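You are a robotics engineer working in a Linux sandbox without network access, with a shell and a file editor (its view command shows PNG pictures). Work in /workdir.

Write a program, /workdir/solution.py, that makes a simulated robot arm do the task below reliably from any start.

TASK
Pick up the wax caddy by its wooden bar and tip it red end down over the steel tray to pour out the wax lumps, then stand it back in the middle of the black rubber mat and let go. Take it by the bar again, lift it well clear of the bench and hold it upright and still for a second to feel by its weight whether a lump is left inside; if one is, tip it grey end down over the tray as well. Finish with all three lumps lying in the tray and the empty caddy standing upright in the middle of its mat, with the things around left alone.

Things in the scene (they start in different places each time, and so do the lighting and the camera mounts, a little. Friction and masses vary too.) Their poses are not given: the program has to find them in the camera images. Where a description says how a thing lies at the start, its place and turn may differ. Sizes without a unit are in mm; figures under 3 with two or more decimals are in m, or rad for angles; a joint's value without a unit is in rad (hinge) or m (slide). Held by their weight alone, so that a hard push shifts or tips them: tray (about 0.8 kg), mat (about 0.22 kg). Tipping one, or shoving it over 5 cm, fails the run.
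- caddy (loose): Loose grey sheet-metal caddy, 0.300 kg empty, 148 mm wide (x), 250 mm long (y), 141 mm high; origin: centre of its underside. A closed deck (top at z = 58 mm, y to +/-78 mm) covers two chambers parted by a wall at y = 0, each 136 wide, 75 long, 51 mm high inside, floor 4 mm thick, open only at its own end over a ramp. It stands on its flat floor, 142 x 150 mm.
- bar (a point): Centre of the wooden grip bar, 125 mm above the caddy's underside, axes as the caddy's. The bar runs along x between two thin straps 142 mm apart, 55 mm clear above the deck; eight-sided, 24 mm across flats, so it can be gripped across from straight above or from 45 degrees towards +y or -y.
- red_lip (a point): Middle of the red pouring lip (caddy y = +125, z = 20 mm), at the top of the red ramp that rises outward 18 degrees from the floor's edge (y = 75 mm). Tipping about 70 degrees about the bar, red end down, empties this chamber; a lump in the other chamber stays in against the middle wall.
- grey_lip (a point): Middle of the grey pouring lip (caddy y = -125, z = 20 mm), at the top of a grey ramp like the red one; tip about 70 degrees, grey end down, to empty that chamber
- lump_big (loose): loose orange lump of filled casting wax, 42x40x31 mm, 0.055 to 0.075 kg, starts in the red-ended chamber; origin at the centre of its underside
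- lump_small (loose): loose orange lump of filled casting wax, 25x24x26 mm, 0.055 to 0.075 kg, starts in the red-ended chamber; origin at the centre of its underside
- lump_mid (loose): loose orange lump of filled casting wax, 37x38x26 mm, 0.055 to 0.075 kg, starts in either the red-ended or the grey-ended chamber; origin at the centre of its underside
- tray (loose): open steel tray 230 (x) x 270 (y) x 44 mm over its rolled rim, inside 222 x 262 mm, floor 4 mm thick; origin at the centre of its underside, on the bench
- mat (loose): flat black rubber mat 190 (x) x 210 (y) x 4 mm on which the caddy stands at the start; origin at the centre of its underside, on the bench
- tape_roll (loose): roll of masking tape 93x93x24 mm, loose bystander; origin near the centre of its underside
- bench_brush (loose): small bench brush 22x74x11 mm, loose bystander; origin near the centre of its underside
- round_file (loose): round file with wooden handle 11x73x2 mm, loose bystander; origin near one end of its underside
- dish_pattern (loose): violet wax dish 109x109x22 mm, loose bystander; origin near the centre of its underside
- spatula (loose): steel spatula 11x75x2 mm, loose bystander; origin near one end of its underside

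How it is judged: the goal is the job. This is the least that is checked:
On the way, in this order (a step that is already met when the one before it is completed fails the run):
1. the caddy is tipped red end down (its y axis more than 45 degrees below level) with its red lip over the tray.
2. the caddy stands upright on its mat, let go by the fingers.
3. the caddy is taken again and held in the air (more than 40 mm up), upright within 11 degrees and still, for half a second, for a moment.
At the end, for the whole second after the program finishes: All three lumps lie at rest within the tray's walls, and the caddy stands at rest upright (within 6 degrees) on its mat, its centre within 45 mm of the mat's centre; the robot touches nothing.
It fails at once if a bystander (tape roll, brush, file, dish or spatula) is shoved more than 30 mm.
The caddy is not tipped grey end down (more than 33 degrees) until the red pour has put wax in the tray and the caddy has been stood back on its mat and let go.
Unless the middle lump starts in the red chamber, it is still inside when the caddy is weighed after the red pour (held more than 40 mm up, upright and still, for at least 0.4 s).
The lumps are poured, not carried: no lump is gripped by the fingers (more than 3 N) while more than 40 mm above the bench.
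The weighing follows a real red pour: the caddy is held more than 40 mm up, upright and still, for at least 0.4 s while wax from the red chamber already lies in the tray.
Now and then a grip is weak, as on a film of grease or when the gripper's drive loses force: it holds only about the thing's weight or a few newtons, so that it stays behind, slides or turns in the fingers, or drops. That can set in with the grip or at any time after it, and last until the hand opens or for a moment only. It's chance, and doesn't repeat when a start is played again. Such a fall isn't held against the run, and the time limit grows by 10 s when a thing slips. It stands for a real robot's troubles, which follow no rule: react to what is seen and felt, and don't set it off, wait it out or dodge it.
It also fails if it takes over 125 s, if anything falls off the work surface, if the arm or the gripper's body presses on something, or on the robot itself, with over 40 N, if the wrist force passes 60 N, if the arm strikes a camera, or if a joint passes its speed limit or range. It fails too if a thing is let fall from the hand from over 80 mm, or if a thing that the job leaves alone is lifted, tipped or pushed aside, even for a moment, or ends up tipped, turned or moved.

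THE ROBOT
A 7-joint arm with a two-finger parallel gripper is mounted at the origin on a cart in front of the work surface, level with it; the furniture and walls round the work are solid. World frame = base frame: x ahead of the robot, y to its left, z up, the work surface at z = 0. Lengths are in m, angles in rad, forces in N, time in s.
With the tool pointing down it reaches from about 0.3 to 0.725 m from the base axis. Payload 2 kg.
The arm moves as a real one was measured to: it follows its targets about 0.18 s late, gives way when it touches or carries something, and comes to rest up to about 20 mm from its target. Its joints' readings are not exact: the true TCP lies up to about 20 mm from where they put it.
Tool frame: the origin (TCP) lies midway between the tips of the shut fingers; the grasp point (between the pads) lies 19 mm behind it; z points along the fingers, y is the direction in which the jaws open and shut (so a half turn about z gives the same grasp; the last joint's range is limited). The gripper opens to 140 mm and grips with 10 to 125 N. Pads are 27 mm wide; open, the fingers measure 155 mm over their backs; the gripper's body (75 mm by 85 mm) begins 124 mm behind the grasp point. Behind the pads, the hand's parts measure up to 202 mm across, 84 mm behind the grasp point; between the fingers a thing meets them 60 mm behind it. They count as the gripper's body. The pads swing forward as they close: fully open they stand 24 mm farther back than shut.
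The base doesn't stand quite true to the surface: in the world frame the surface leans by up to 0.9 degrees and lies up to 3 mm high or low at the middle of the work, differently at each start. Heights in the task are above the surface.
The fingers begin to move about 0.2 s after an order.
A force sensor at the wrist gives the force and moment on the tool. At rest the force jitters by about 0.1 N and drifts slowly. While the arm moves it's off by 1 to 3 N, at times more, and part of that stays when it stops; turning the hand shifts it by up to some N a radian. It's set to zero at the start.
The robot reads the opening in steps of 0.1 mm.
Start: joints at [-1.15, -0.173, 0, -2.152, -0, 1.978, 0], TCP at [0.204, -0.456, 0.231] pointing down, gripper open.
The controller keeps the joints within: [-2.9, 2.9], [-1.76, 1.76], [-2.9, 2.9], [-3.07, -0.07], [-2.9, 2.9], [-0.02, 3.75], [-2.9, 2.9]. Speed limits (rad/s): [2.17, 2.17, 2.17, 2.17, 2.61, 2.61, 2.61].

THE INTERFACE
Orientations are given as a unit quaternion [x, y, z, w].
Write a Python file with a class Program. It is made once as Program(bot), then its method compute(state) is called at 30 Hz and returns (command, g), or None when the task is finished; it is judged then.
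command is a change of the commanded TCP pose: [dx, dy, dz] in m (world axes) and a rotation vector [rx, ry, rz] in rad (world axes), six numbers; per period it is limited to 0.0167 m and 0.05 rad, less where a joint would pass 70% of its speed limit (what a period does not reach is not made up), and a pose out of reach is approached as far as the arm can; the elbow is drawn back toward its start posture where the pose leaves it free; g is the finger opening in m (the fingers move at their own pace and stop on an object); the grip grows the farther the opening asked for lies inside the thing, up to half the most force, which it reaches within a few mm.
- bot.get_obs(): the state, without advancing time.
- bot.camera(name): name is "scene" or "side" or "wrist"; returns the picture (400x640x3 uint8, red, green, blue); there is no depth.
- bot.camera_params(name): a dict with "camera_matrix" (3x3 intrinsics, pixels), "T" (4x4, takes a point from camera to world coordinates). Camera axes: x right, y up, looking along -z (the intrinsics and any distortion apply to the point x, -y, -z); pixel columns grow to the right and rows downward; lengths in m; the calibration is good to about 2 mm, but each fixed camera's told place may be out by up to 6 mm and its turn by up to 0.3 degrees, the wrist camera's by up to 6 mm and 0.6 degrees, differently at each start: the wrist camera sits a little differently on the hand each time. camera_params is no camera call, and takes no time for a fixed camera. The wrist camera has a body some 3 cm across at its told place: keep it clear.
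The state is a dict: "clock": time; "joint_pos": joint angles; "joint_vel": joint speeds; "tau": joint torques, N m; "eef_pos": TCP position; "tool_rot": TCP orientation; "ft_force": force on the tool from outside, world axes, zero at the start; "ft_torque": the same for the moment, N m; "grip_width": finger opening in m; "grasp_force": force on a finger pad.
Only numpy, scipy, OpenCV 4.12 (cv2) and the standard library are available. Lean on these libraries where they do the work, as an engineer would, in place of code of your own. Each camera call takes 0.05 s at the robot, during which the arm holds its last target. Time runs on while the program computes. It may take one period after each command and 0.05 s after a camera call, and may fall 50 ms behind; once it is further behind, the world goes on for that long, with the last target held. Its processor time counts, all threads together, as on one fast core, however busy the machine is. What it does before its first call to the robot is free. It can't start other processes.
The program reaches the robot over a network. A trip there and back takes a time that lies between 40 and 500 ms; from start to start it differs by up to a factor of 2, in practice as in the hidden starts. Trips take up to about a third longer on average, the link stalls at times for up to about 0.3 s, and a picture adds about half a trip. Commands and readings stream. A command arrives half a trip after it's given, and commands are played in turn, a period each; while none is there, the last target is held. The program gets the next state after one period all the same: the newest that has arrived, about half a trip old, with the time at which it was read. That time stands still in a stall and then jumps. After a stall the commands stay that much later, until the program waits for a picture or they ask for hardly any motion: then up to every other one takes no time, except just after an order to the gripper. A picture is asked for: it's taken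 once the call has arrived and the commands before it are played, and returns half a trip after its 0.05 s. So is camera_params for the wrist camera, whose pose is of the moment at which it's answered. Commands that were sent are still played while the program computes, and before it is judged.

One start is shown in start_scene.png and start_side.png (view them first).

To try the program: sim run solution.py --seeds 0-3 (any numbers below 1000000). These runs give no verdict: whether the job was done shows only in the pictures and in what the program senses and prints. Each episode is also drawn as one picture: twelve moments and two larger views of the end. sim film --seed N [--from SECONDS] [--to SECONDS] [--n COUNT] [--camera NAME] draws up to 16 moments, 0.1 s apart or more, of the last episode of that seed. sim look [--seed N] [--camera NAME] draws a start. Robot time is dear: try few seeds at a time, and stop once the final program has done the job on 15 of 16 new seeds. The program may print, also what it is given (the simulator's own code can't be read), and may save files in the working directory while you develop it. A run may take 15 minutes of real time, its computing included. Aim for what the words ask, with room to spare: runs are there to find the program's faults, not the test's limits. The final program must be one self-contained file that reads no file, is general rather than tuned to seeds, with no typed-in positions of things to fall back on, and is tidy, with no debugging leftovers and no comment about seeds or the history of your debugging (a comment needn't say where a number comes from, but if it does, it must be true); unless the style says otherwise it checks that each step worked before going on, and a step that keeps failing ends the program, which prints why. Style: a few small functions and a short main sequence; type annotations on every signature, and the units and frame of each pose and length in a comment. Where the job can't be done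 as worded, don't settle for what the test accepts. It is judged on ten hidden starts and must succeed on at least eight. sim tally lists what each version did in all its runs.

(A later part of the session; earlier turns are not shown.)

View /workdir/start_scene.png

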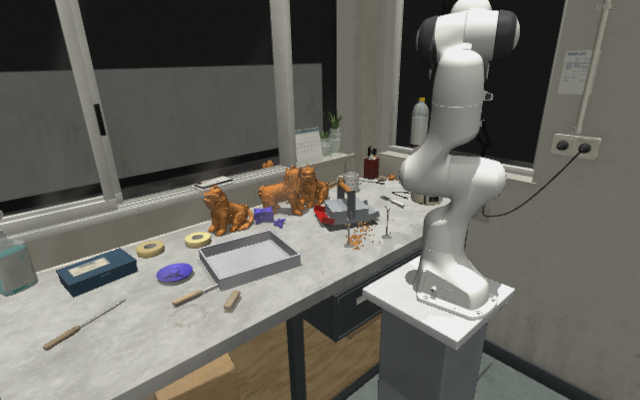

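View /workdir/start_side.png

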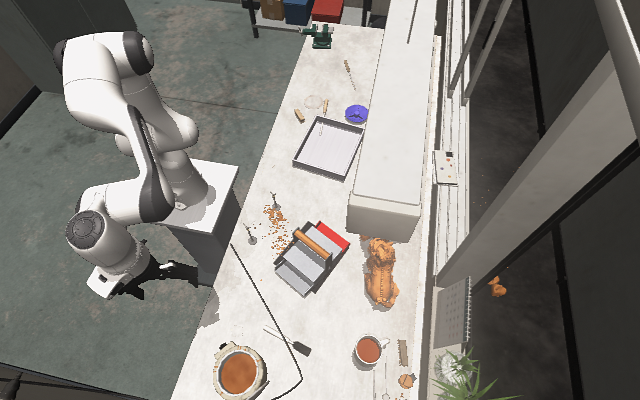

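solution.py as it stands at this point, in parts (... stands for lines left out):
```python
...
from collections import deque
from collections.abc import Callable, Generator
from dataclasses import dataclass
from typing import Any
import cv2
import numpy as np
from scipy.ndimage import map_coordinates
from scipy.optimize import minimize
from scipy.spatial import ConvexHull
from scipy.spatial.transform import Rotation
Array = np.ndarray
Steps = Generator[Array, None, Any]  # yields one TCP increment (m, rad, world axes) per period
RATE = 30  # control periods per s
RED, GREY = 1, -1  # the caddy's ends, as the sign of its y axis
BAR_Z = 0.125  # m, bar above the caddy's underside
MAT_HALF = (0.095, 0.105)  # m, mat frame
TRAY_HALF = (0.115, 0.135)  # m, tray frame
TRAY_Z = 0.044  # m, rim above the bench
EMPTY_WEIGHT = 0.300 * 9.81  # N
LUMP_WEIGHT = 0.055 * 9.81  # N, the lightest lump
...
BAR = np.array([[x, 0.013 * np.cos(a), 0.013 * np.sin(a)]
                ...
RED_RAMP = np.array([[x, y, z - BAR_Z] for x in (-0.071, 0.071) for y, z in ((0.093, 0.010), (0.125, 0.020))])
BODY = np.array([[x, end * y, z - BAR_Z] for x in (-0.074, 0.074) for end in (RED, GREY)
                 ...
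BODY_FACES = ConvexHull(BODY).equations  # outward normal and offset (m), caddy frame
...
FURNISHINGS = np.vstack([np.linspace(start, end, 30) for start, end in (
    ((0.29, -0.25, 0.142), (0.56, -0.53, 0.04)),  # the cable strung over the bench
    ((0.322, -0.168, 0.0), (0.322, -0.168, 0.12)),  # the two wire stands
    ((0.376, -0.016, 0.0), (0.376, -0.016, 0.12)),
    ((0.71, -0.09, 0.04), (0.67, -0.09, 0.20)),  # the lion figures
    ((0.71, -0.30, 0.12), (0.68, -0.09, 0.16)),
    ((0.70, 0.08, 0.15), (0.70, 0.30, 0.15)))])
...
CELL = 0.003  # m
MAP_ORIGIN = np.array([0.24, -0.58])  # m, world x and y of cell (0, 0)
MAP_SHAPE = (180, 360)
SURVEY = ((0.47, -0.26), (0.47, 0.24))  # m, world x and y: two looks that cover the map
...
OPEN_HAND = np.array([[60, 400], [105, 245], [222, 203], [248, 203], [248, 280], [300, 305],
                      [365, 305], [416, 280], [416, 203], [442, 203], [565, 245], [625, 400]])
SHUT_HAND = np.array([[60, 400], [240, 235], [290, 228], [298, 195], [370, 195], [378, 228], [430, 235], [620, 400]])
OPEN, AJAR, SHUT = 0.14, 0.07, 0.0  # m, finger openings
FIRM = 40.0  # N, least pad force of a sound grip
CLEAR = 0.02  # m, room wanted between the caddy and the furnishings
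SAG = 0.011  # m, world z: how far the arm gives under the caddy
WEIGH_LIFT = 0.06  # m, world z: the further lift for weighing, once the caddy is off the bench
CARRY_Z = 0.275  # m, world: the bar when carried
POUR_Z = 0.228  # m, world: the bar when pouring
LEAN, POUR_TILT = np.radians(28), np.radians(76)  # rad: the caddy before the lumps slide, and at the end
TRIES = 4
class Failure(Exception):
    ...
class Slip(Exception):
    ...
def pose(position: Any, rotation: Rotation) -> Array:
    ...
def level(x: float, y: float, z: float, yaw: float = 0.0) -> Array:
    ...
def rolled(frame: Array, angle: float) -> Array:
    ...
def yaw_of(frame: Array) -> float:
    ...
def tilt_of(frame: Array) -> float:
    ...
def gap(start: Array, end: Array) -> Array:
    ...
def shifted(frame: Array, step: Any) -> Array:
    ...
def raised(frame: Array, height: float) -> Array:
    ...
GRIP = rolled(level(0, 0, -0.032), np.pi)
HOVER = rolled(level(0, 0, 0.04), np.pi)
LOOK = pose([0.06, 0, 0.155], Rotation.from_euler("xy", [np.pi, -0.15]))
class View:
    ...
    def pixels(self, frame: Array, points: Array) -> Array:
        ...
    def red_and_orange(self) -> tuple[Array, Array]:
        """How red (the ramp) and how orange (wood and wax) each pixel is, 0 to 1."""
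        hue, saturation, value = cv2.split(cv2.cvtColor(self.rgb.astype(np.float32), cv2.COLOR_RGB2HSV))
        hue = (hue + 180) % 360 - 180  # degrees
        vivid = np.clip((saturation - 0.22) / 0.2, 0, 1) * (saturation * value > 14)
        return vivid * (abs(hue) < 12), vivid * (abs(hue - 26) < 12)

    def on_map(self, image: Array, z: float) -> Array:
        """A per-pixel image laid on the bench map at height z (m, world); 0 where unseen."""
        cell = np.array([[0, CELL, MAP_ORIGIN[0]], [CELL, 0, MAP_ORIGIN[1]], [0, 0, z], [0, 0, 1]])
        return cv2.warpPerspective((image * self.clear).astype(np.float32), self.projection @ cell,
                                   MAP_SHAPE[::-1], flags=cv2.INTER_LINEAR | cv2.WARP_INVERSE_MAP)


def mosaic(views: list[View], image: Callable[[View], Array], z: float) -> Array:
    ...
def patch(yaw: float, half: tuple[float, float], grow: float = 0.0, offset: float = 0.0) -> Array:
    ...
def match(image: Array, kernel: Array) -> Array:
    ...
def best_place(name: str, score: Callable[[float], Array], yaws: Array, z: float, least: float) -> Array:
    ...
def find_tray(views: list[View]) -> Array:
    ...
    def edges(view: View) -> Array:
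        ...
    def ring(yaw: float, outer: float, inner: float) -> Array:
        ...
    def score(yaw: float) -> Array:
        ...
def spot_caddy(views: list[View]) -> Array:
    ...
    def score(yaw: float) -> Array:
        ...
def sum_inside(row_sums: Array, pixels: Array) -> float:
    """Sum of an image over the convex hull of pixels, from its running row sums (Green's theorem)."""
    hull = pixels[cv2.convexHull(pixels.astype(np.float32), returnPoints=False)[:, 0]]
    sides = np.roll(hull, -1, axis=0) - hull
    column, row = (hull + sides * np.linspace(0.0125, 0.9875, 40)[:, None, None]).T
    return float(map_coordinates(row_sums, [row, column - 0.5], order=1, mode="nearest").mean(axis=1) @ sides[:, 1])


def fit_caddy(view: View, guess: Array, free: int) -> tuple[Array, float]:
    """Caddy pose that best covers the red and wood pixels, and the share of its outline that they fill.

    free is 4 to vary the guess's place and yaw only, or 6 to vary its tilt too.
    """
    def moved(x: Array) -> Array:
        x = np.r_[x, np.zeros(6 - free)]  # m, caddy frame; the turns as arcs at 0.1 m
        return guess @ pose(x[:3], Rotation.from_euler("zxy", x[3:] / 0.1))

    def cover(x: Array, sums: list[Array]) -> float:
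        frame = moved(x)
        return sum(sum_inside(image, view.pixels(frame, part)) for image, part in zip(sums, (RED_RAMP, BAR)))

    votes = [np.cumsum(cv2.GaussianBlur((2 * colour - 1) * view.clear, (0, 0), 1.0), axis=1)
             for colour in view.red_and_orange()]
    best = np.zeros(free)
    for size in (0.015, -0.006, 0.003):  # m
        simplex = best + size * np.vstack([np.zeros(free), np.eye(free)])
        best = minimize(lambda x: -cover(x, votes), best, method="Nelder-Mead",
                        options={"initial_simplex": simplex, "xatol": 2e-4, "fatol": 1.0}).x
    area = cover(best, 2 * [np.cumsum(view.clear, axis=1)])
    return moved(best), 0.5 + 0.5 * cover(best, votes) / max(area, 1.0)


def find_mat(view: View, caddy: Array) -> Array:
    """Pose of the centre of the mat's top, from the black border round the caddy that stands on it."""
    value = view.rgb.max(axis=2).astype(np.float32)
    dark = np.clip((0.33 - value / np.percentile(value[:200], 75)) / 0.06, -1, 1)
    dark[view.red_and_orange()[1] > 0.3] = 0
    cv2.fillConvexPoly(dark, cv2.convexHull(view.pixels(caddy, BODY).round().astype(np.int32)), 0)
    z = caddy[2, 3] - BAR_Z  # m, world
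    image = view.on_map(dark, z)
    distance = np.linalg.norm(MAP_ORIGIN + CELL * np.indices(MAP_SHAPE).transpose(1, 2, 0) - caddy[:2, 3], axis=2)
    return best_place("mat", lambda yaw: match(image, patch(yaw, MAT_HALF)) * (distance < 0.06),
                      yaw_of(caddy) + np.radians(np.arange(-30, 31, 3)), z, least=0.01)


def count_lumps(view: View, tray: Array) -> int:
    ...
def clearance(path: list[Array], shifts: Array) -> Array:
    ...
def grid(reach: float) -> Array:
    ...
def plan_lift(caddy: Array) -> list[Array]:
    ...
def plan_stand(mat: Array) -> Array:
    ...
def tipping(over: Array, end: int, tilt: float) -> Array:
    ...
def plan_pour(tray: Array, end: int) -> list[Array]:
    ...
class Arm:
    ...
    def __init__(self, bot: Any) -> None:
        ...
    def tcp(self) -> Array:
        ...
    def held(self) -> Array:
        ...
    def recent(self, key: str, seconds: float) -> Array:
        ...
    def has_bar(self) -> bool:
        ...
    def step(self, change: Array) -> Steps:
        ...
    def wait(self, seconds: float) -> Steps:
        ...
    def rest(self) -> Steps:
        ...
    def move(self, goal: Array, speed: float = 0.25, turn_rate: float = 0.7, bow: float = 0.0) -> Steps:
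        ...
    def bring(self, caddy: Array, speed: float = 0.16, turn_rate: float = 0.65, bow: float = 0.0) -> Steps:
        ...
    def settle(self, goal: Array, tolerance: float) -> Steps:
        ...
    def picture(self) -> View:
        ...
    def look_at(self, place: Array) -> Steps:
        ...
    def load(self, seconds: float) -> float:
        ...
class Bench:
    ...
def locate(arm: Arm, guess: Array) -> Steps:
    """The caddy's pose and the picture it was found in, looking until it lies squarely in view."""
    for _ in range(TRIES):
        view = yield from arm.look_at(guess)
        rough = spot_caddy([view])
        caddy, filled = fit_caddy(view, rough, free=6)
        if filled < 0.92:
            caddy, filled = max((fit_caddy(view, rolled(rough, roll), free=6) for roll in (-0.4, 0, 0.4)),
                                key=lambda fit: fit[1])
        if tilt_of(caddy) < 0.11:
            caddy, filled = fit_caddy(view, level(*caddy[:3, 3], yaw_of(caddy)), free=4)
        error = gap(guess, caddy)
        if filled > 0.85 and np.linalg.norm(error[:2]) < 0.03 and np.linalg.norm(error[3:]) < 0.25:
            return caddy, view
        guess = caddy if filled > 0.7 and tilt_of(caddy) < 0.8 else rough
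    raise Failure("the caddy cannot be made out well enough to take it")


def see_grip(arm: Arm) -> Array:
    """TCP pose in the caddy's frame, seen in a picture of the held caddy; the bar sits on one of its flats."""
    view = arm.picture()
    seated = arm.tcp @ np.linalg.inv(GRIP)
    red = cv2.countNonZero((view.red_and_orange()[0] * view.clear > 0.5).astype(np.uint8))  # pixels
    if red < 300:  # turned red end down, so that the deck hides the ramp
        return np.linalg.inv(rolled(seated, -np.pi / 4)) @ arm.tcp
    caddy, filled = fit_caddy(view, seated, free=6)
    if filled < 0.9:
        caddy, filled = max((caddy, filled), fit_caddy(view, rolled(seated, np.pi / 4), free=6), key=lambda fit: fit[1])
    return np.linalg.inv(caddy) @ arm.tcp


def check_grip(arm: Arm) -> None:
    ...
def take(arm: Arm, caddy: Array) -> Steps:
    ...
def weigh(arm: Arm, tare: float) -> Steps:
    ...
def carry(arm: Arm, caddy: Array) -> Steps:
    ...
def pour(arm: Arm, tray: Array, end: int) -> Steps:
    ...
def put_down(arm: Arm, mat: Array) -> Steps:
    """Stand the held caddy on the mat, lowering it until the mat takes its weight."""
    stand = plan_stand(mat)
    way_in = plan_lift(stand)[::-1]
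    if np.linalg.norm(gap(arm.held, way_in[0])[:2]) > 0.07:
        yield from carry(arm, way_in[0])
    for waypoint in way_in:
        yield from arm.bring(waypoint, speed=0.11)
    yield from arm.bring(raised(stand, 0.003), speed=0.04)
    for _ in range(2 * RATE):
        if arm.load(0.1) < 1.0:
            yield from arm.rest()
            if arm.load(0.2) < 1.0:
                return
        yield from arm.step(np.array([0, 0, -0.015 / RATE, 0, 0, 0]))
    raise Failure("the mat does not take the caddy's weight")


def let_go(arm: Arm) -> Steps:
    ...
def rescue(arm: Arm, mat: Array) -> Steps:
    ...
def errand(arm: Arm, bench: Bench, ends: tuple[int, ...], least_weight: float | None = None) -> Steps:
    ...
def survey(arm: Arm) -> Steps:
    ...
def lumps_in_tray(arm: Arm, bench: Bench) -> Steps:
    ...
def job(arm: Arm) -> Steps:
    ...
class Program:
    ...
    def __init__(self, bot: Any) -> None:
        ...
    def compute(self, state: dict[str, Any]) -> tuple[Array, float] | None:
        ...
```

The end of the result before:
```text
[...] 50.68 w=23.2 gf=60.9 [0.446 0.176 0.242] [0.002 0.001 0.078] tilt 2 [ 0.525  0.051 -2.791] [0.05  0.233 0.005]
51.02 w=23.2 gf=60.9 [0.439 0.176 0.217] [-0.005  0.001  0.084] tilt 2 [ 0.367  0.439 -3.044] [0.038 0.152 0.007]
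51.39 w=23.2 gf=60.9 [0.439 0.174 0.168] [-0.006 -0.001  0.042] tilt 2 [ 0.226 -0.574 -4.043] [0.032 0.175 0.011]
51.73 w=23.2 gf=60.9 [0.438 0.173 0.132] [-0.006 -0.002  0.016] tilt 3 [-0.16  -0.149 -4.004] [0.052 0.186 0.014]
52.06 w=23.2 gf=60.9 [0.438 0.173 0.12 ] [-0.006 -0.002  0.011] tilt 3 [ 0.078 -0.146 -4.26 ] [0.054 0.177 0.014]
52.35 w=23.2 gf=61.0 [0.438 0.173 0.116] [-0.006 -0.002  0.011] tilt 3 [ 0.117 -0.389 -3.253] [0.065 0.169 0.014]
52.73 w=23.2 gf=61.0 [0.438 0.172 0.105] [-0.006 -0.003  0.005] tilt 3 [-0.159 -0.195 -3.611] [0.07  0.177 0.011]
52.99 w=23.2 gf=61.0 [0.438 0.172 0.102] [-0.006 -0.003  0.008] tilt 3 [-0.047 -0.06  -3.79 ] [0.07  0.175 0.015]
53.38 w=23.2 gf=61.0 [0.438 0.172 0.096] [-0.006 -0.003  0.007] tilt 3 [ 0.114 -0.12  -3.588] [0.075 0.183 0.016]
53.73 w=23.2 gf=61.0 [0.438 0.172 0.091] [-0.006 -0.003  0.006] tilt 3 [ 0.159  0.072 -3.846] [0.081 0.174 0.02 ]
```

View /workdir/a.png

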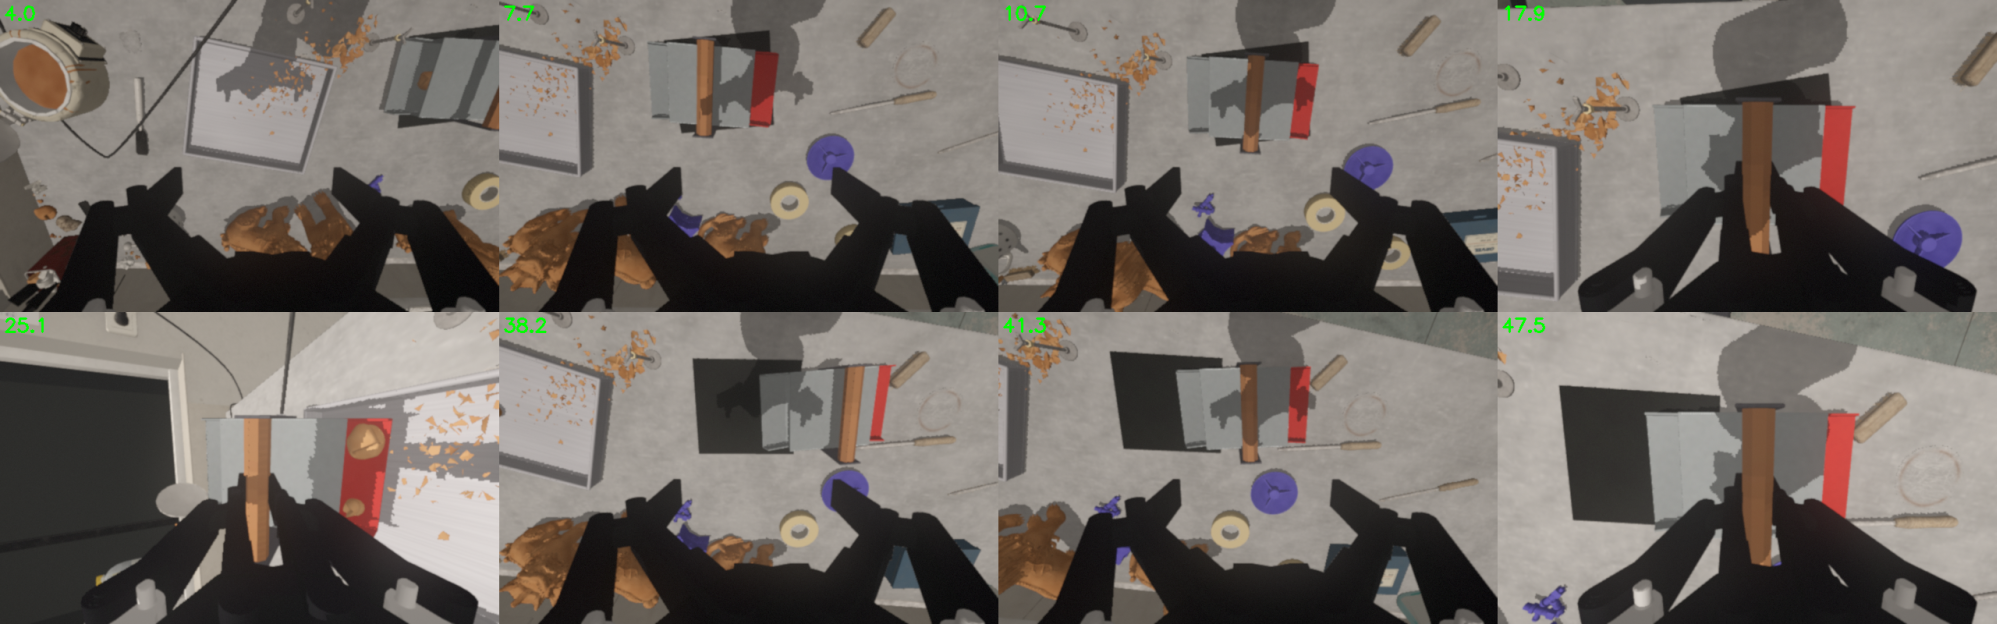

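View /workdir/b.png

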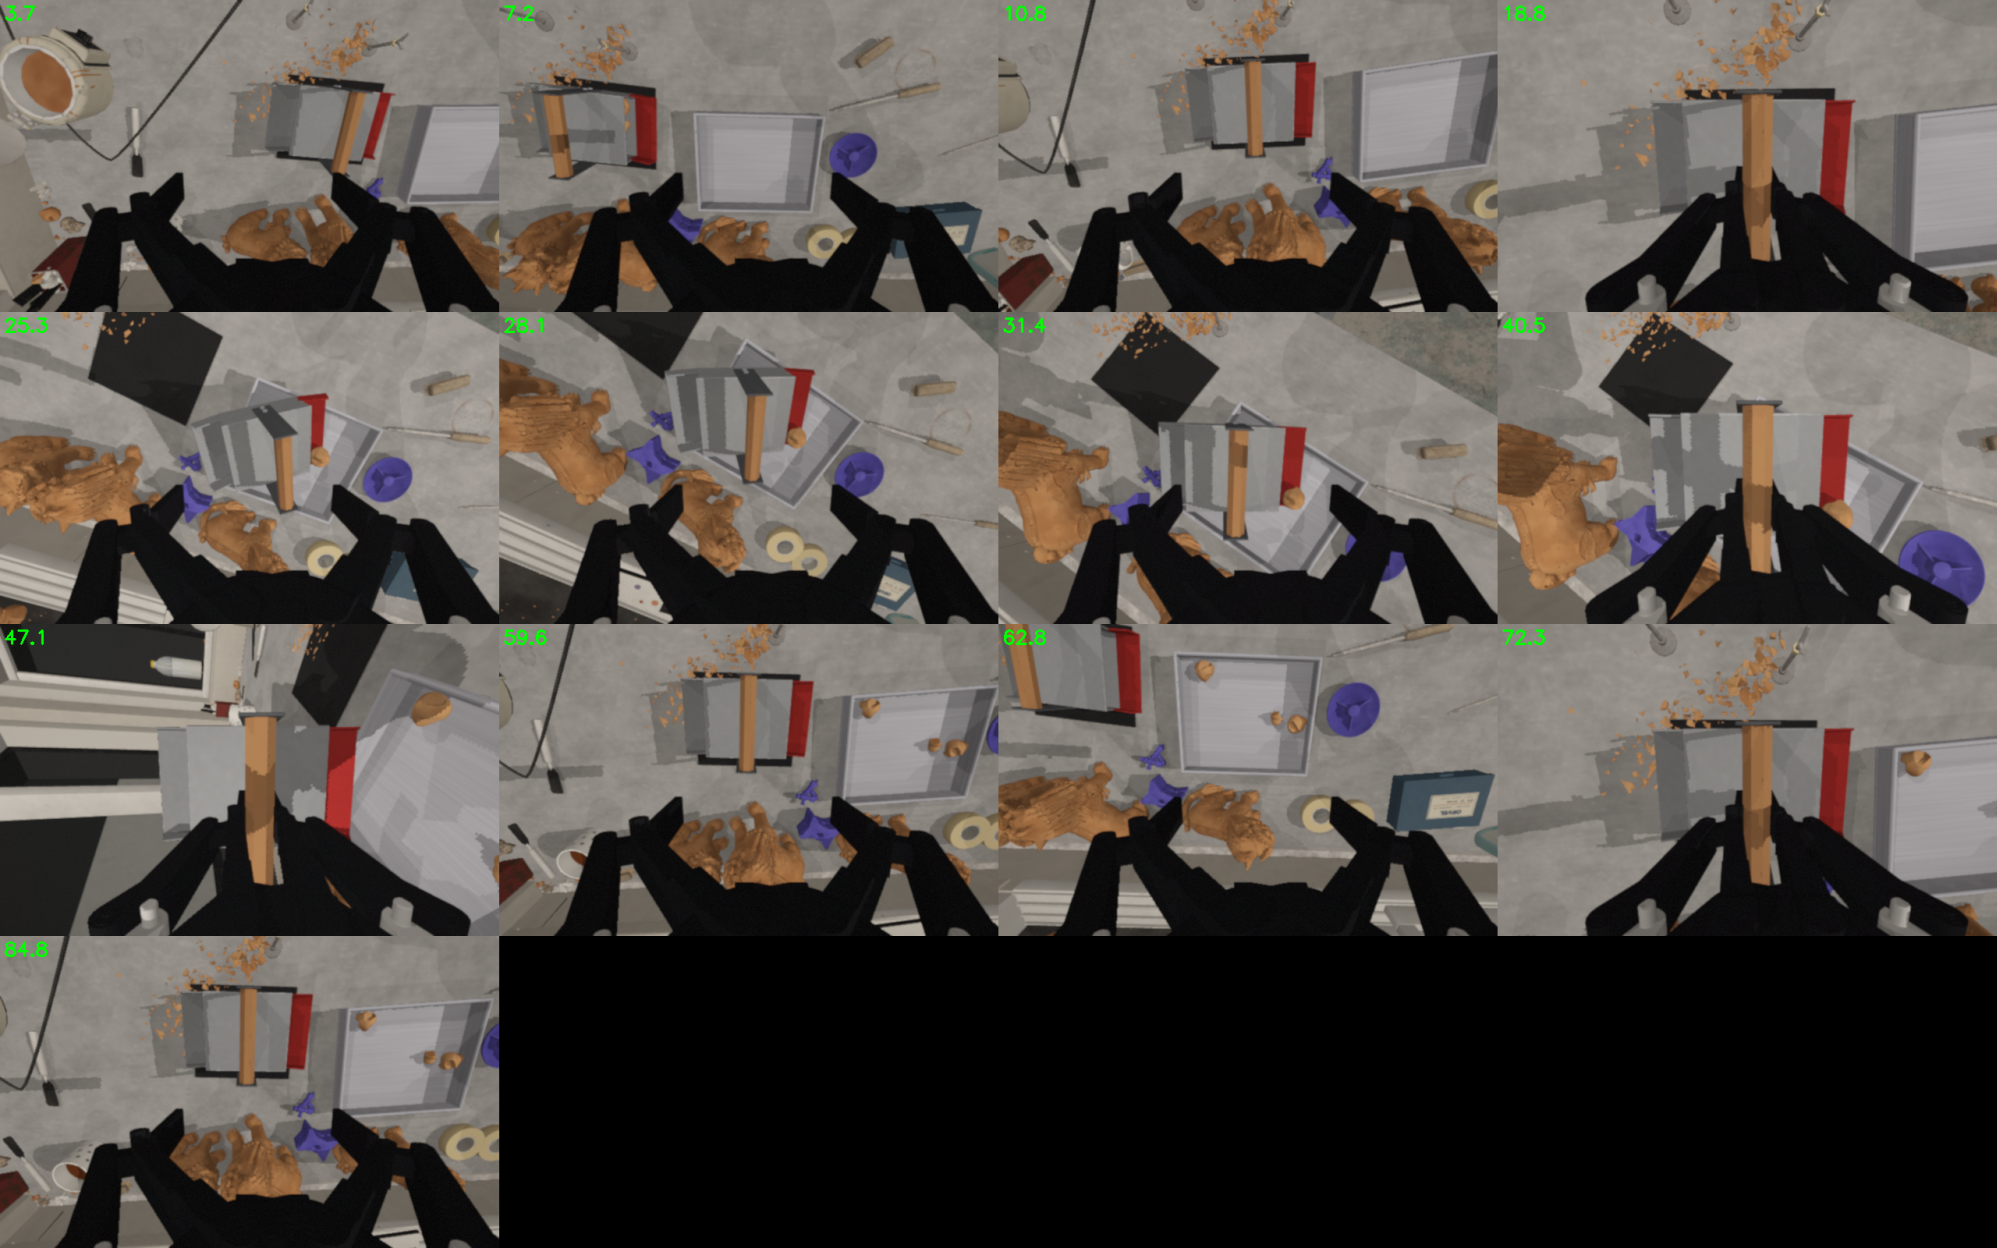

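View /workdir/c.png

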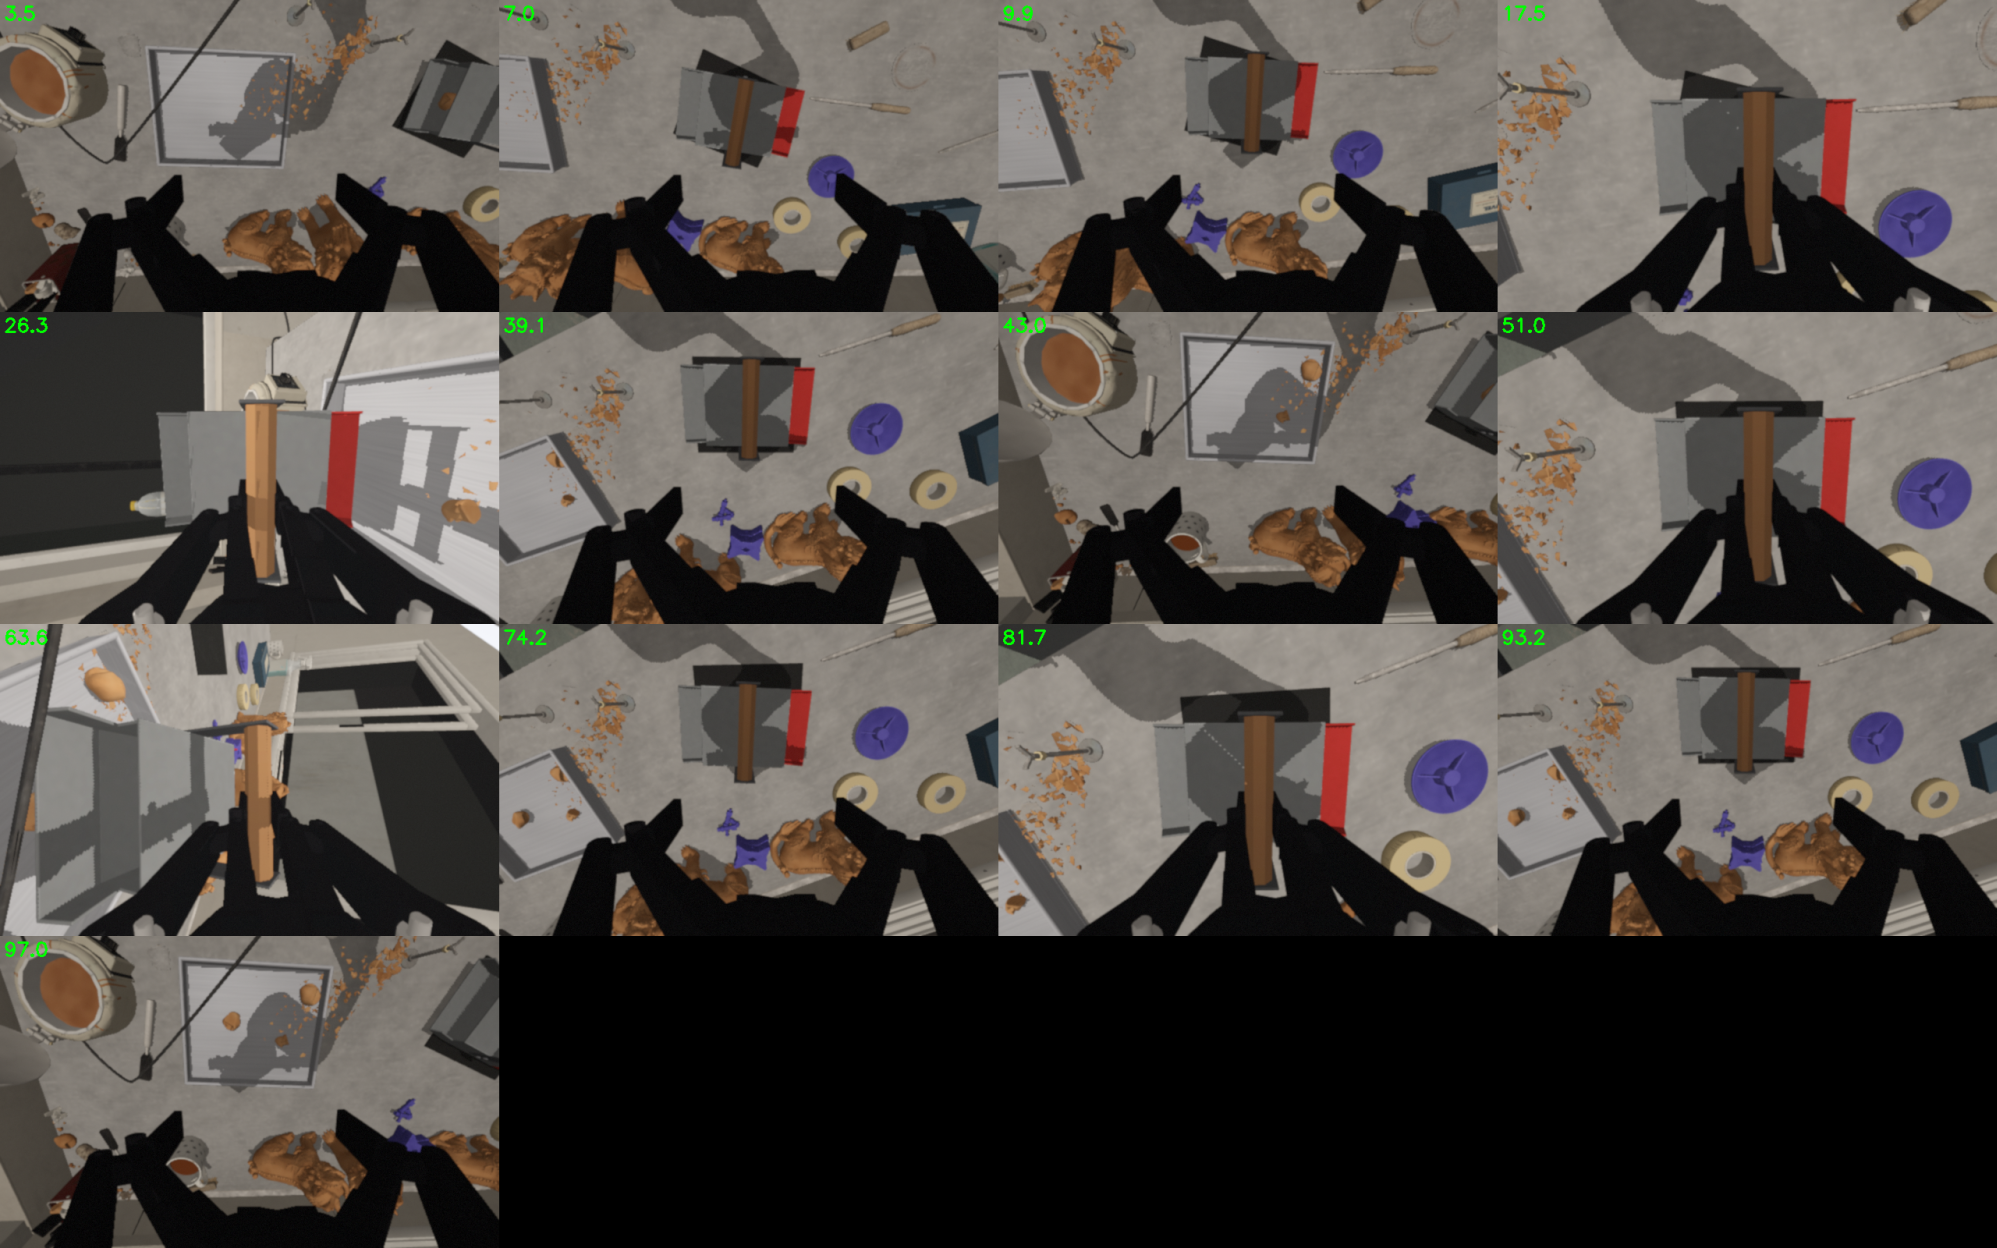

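```bash
cd /workdir; python3 - <<'E'
s=open('work.py').read()
def cut(a,b,new):
    global s
    i=s.index(a);j=s.index(b,i);s=s[:i]+new+s[j:]
def rep(a,b):
    global s
    assert a in s,a
    s=s.replace(a,b)
cut("def fit_caddy","def find_mat",'''def fit_caddy(view: View, guesses: list[Array], free: int) -> tuple[Array, float]:
    """Caddy pose near one of the guesses that best covers the red and wood pixels, and the share they fill.

    free is 4 to vary place and yaw only, or 6 to vary the tilt too.
    """
    def moved(guess: Array, x: Array) -> Array:
        x = np.r_[x, np.zeros(6 - free)]  # m, caddy frame; the turns as arcs at 0.1 m
        return guess @ pose(x[:3], Rotation.from_euler("zxy", x[3:] / 0.1))

    def cover(caddy: Array, sums: list[Array]) -> float:
        return sum(sum_inside(image, view.pixels(caddy, part)) for image, part in zip(sums, (RED_RAMP, BAR)))

    def refine(guess: Array) -> Array:
        for size in (0.015, -0.006, 0.003):  # m
            options = {"initial_simplex": size * np.eye(free + 1, free, -1), "xatol": 2e-4, "fatol": 1.0}
            found = minimize(lambda x: -cover(moved(guess, x), votes), np.zeros(free), method="Nelder-Mead",
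                             options=options)
            guess = moved(guess, found.x)
        return guess

    votes = [view.row_sums(2 * colour - 1) for colour in view.red_and_orange()]
    best = max(map(refine, guesses), key=lambda caddy: cover(caddy, votes))
    area = cover(best, 2 * [np.cumsum(np.ones_like(view.clear), axis=1)])  # pixels
    return best, 0.5 + 0.5 * cover(best, votes) / max(area, 1000)


''')
rep('''    def on_map(''','''    def row_sums(self, image: Array) -> Array:
        """Running sums along the rows of a per-pixel image, smoothed and without the hand."""
        return np.cumsum(cv2.GaussianBlur(image * self.clear, (0, 0), 1.0), axis=1)

    def on_map(''')
rep("fit_caddy(view, rough, free=6)","fit_caddy(view, [rough], free=6)")
cut("            caddy, filled = max((fit_caddy","        print('  fit6'","            caddy, filled = fit_caddy(view, [caddy, guess, rolled(rough, -0.4), rolled(rough, 0.4)], free=6)\n")
rep("fit_caddy(view, level(*caddy[:3, 3], yaw_of(caddy)), free=4)","fit_caddy(view, [level(*caddy[:3, 3], yaw_of(caddy))], free=4)")
rep("if filled > 0.85 and np","if filled > 0.82 and np")
cut("def see_grip","def take",'''def see_turn(arm: Arm) -> float:
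    """How far the held caddy has turned about its bar in the fingers (rad, red end up), by where the ramp shows."""
    view = arm.picture()
    red, orange = view.red_and_orange()
    votes = view.row_sums(3 * red + orange - 1)  # lumps may lie on the ramp
    seated = arm.tcp @ np.linalg.inv(GRIP)
    cover, turn = max((sum_inside(votes, view.pixels(rolled(seated, turn), RED_RAMP)), turn)
                      for turn in np.linspace(-0.2, 1.0, 25))
    print('  turn', arm.states[-1]['clock'], cover, turn) #DBG
    return turn if cover > 300 else -np.pi / 4  # one flat the other way, the deck hides the ramp


def check_grip(arm: Arm) -> None:
    """Raise Slip if the caddy is seen to have turned in the fingers."""
    if abs(see_turn(arm)) > 0.22:
        raise Slip("the caddy has turned in the fingers")


''')
rep("            slide, turn = see_grip(arm)\n            arm.grip = rolled(np.eye(4), -turn) @ raised(GRIP, slide)\n","            arm.grip = rolled(np.eye(4), -see_turn(arm)) @ raised(GRIP, 0.012)  # m: it may have slid, too\n")
rep("    for _ in range(2 * RATE):\n        if arm.load(0.1)","    for _ in range(4 * RATE):\n        if arm.load(0.1)")
open('work.py','w').write(s)
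E
cat > t6.py <<'E'
from work import *
import pickle,glob,types
np.set_printoptions(precision=3,suppress=True,legacy='1.25')
for f in sorted(glob.glob('data/r22[48]*.pkl'))+['data/r21003_1300.pkl','data/r22211_2144.pkl']:
    print(f)
    for t,rgb,pr,cl,tcp in pickle.load(open(f,'rb'))[0][2:]:
        v=View(rgb,pr,cl.astype(np.float32))
        if not cl[260,330]: see_turn(types.SimpleNamespace(picture=lambda:v,tcp=tcp,states=[{'clock':t}]))
        elif 24<t<42:
            r=spot_caddy([v]);c,fl=fit_caddy(v,[r],6)
            if fl<.92:c,fl=fit_caddy(v,[c,rolled(r,-.4),rolled(r,.4)],6)
            print('  loc',t,c[:3,3],Rotation.from_matrix(c[:3,:3]).as_euler('ZXY'),round(fl,3))
E
python3 t6.py
```

```text
data/r22472_2291.pkl
  turn 15.9917 6179.434122995828 0.04999999999999996
  turn 23.9583 -372.90195675010176 -0.15000000000000002
  loc 29.125 [ 0.497 -0.207  0.166] [0.123 0.007 0.024] 0.952
  turn 34.2917 6098.0397965785605 0.04999999999999996
  turn 40.875 6012.423547726032 0.04999999999999996
  turn 63.2083 5991.102322975437 0.04999999999999996
data/r22478_2298.pkl
  turn 14.4333 6605.709457290567 0.04999999999999996
  loc 26.0167 [ 0.497 -0.239  0.144] [ 0.148 -0.291  0.373] 0.865
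  loc 28.975 [ 0.491 -0.24   0.165] [ 0.141 -0.338  0.302] 0.952
  turn 36.0917 7045.067517781913 0.04999999999999996
  turn 42.9583 7142.087881546468 0.04999999999999996
  turn 63.8333 6407.31885264431 0.04999999999999996
data/r22811_2522.pkl
  turn 17.9167 6363.667975937923 0.04999999999999996
  turn 25.1417 7229.847472754893 0.29999999999999993
  loc 38.2417 [0.42  0.346 0.106] [ 0.17  -0.01  -0.046] 0.795
  loc 41.3333 [0.42  0.337 0.13 ] [ 0.185 -0.036 -0.022] 0.942
  turn 47.55 6848.553456938007 0.04999999999999996
data/r22852_2532.pkl
  turn 18.7583 6412.191449486469 0.04999999999999996
  loc 25.2583 [0.632 0.222 0.128] [ 0.596 -0.151  0.431] 0.823
  loc 28.15 [0.626 0.219 0.127] [ 0.566 -0.147  0.389] 0.862
  loc 31.45 [0.619 0.212 0.144] [ 0.557 -0.184  0.322] 0.892
  turn 40.4833 5978.243141762681 -2.7755575615628914e-17
  turn 47.1333 6935.972439239151 0.04999999999999996
  turn 72.2917 6162.503172146035 0.04999999999999996
data/r22874_2531.pkl
  turn 17.4667 6625.728571646696 0.04999999999999996
  turn 26.275 6671.407669647406 0.04999999999999996
  loc 39.15 [0.496 0.204 0.136] [-0.419 -0.016 -0.042] 0.955
  turn 51.025 6438.09730179206 0.04999999999999996
  turn 63.6417 -3269.107116684027 -0.2
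  turn 81.6667 6192.173499083169 0.04999999999999996
data/r22875_2525.pkl
  turn 19.1667 6001.531875692742 -2.7755575615628914e-17
  turn 27.825 6750.751351070867 0.04999999999999996
  loc 36.8083 [ 0.52 -0.16  0.13] [ 0.24  -0.025 -0.018] 0.949
  turn 43.6333 5926.79221452066 -2.7755575615628914e-17
  turn 65.9917 6272.49785967375 0.04999999999999996
  turn 79.6917 5772.058929030462 -2.7755575615628914e-17
data/r21003_1300.pkl
  loc 29.5333 [ 0.496 -0.311  0.194] [-0.359 -1.051 -0.017] 0.835
data/r22211_2144.pkl
  turn 16.1667 6196.031070167913 0.04999999999999996
  turn 17.5083 6156.153072791258 0.04999999999999996
  turn 29.4833 6116.025187965463 0.04999999999999996
  turn 37.4667 6133.318425610378 0.09999999999999998
  turn 59.9667 6303.0070959921795 0.04999999999999996
  turn 72.8667 5495.346704973305 -2.7755575615628914e-17
```

```bash
cd /workdir; cat > t7.py <<'E'
import work
from work import *
import pickle,glob
np.set_printoptions(precision=3,suppress=True,legacy='1.25')
bp=work.best_place;S={}
def b(name,score,yaws,z,least):
    S[name]=round(float(np.max([score(y) for y in yaws])),3);return bp(name,score,yaws,z,0)
work.best_place=b
out=[]
for f in sorted(glob.glob('data/r2*.pkl')):
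    P=pickle.load(open(f,'rb'))[0]
    if len(P)<4: continue
    V=[View(p[1],p[2],p[3].astype(np.float32)) for p in P];find_tray(V[:2]);spot_caddy(V[:2]);print(f[5:],S['tray'],S['caddy'],end=' | ');m0=None
    for v,p in zip(V[2:],P[2:]):
        if not v.clear[260,330]: continue
        r=spot_caddy([v])
        if np.linalg.norm(r[:2,3]-p[4][:2,3])>.08 or S['caddy']<.1: continue
        c,fl=fit_caddy(v,[r],4)
        if m0 is not None and np.linalg.norm(gap(m0,c)[:2])>.05: continue
        m=find_mat(v,c)
        if m0 is None:
            m0=m;im=v.rgb[...,::-1].copy();cv2.polylines(im,[v.pixels(m,np.array([[a*.095,b*.105,0] for a,b in((1,1),(1,-1),(-1,-1),(-1,1))])).round().astype(np.int32)],True,(0,255,255));out.append(cv2.resize(im[:230,210:450],None,fx=1.4,fy=1.4))
        print(S['mat'],gap(m0,m)[[0,1,5]],end=' ')
    print()
out+=[out[0]*0]*(-len(out)%6);cv2.imwrite('a.png',np.vstack([np.hstack(out[i:i+6]) for i in range(0,len(out),6)]))
E
python3 t7.py
```

View /workdir/a.png

```text
r20977_1302.pkl 0.746 0.253 | 0.04 [0. 0. 0.] 0.083 [ 0.045 -0.036  0.115] 0.032 [ 0.     0.    -0.017] 0.041 [ 0.024 -0.021 -0.419] 0.09 [ 0.    -0.003 -0.013] 
r21001_1299.pkl 0.708 0.39 | 0.054 [0. 0. 0.] 0.046 [ 0.045  0.015 -0.561] 0.052 [ 0.     0.    -0.001] 0.047 [ 0.009  0.009 -0.13 ] 0.07 [0.    0.    0.008] 
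r21003_1300.pkl 0.783 0.368 | 0.077 [0. 0. 0.] 0.059 [-0.006  0.018  0.012] 0.058 [ 0.    -0.003 -0.028] 0.043 [0.018 0.048 0.512] 0.063 [-0.003  0.003 -0.007] 
r21012_1298.pkl 0.85 0.453 | 0.09 [0. 0. 0.] 0.027 [0.033 0.039 0.482] 0.063 [0.    0.006 0.012] 0.052 [ 0.009  0.018 -0.076] 0.066 [0.    0.003 0.004] 
r21840_1957.pkl 0.667 0.432 | 0.065 [0. 0. 0.] 0.042 [0.    0.003 0.035] 
r21852_1962.pkl 0.764 0.186 | 0.072 [0. 0. 0.] 0.087 [-0.003  0.     0.005] 0.101 [-0.003 -0.003 -0.006] 
r21892_1960.pkl 0.864 0.444 | 0.074 [0. 0. 0.] 0.015 [-0.003  0.    -0.007] 0.012 [0.    0.003 0.031] 
r21893_1958.pkl 0.609 0.351 | 0.075 [0. 0. 0.] 0.063 [0.    0.    0.009] 0.061 [ 0.    -0.003 -0.002] 
r22121_2143.pkl 0.783 0.383 | 0.079 [0. 0. 0.] 0.04 [ 0.    -0.003 -0.002] 0.038 [-0.003 -0.006  0.001] 
r22123_2140.pkl 0.663 0.432 | 0.066 [0. 0. 0.] 0.04 [-0.003  0.003  0.021] 0.009 [0.    0.    0.023] 
r22182_2145.pkl 0.819 0.44 | 0.079 [0. 0. 0.] 0.072 [-0.003 -0.003  0.014] 0.078 [-0.003 -0.003  0.022] 
r22211_2144.pkl 0.899 0.216 | 0.103 [0. 0. 0.] 0.072 [0.    0.006 0.008] 0.065 [0.003 0.    0.017] 0.068 [0.003 0.    0.019] 
r22381_2296.pkl 0.646 0.298 | 0.058 [0. 0. 0.] 
r22472_2291.pkl 0.756 0.355 | 0.061 [0. 0. 0.] 0.055 [0.    0.    0.007] 0.058 [ 0.     0.    -0.006] 
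r22478_2298.pkl 0.708 0.154 | 0.094 [0. 0. 0.] 0.067 [ 0.     0.    -0.006] 0.066 [ 0.    -0.003 -0.019] 
r22811_2522.pkl 0.789 0.365 | 0.039 [0. 0. 0.] 
r22852_2532.pkl 0.646 0.298 | 0.058 [0. 0. 0.] 0.058 [ 0.     0.    -0.001] 0.058 [0.    0.    0.005] 
r22874_2531.pkl 0.762 0.435 | 0.082 [0. 0. 0.] 0.068 [-0.003 -0.003  0.005] 0.168 [-0.003 -0.003  0.01 ] 0.068 [-0.003 -0.003  0.046] 
r22875_2525.pkl 0.89 0.441 | 0.109 [0. 0. 0.] 0.061 [ 0.    -0.003  0.003] 0.057 [ 0.    -0.003  0.032]
```

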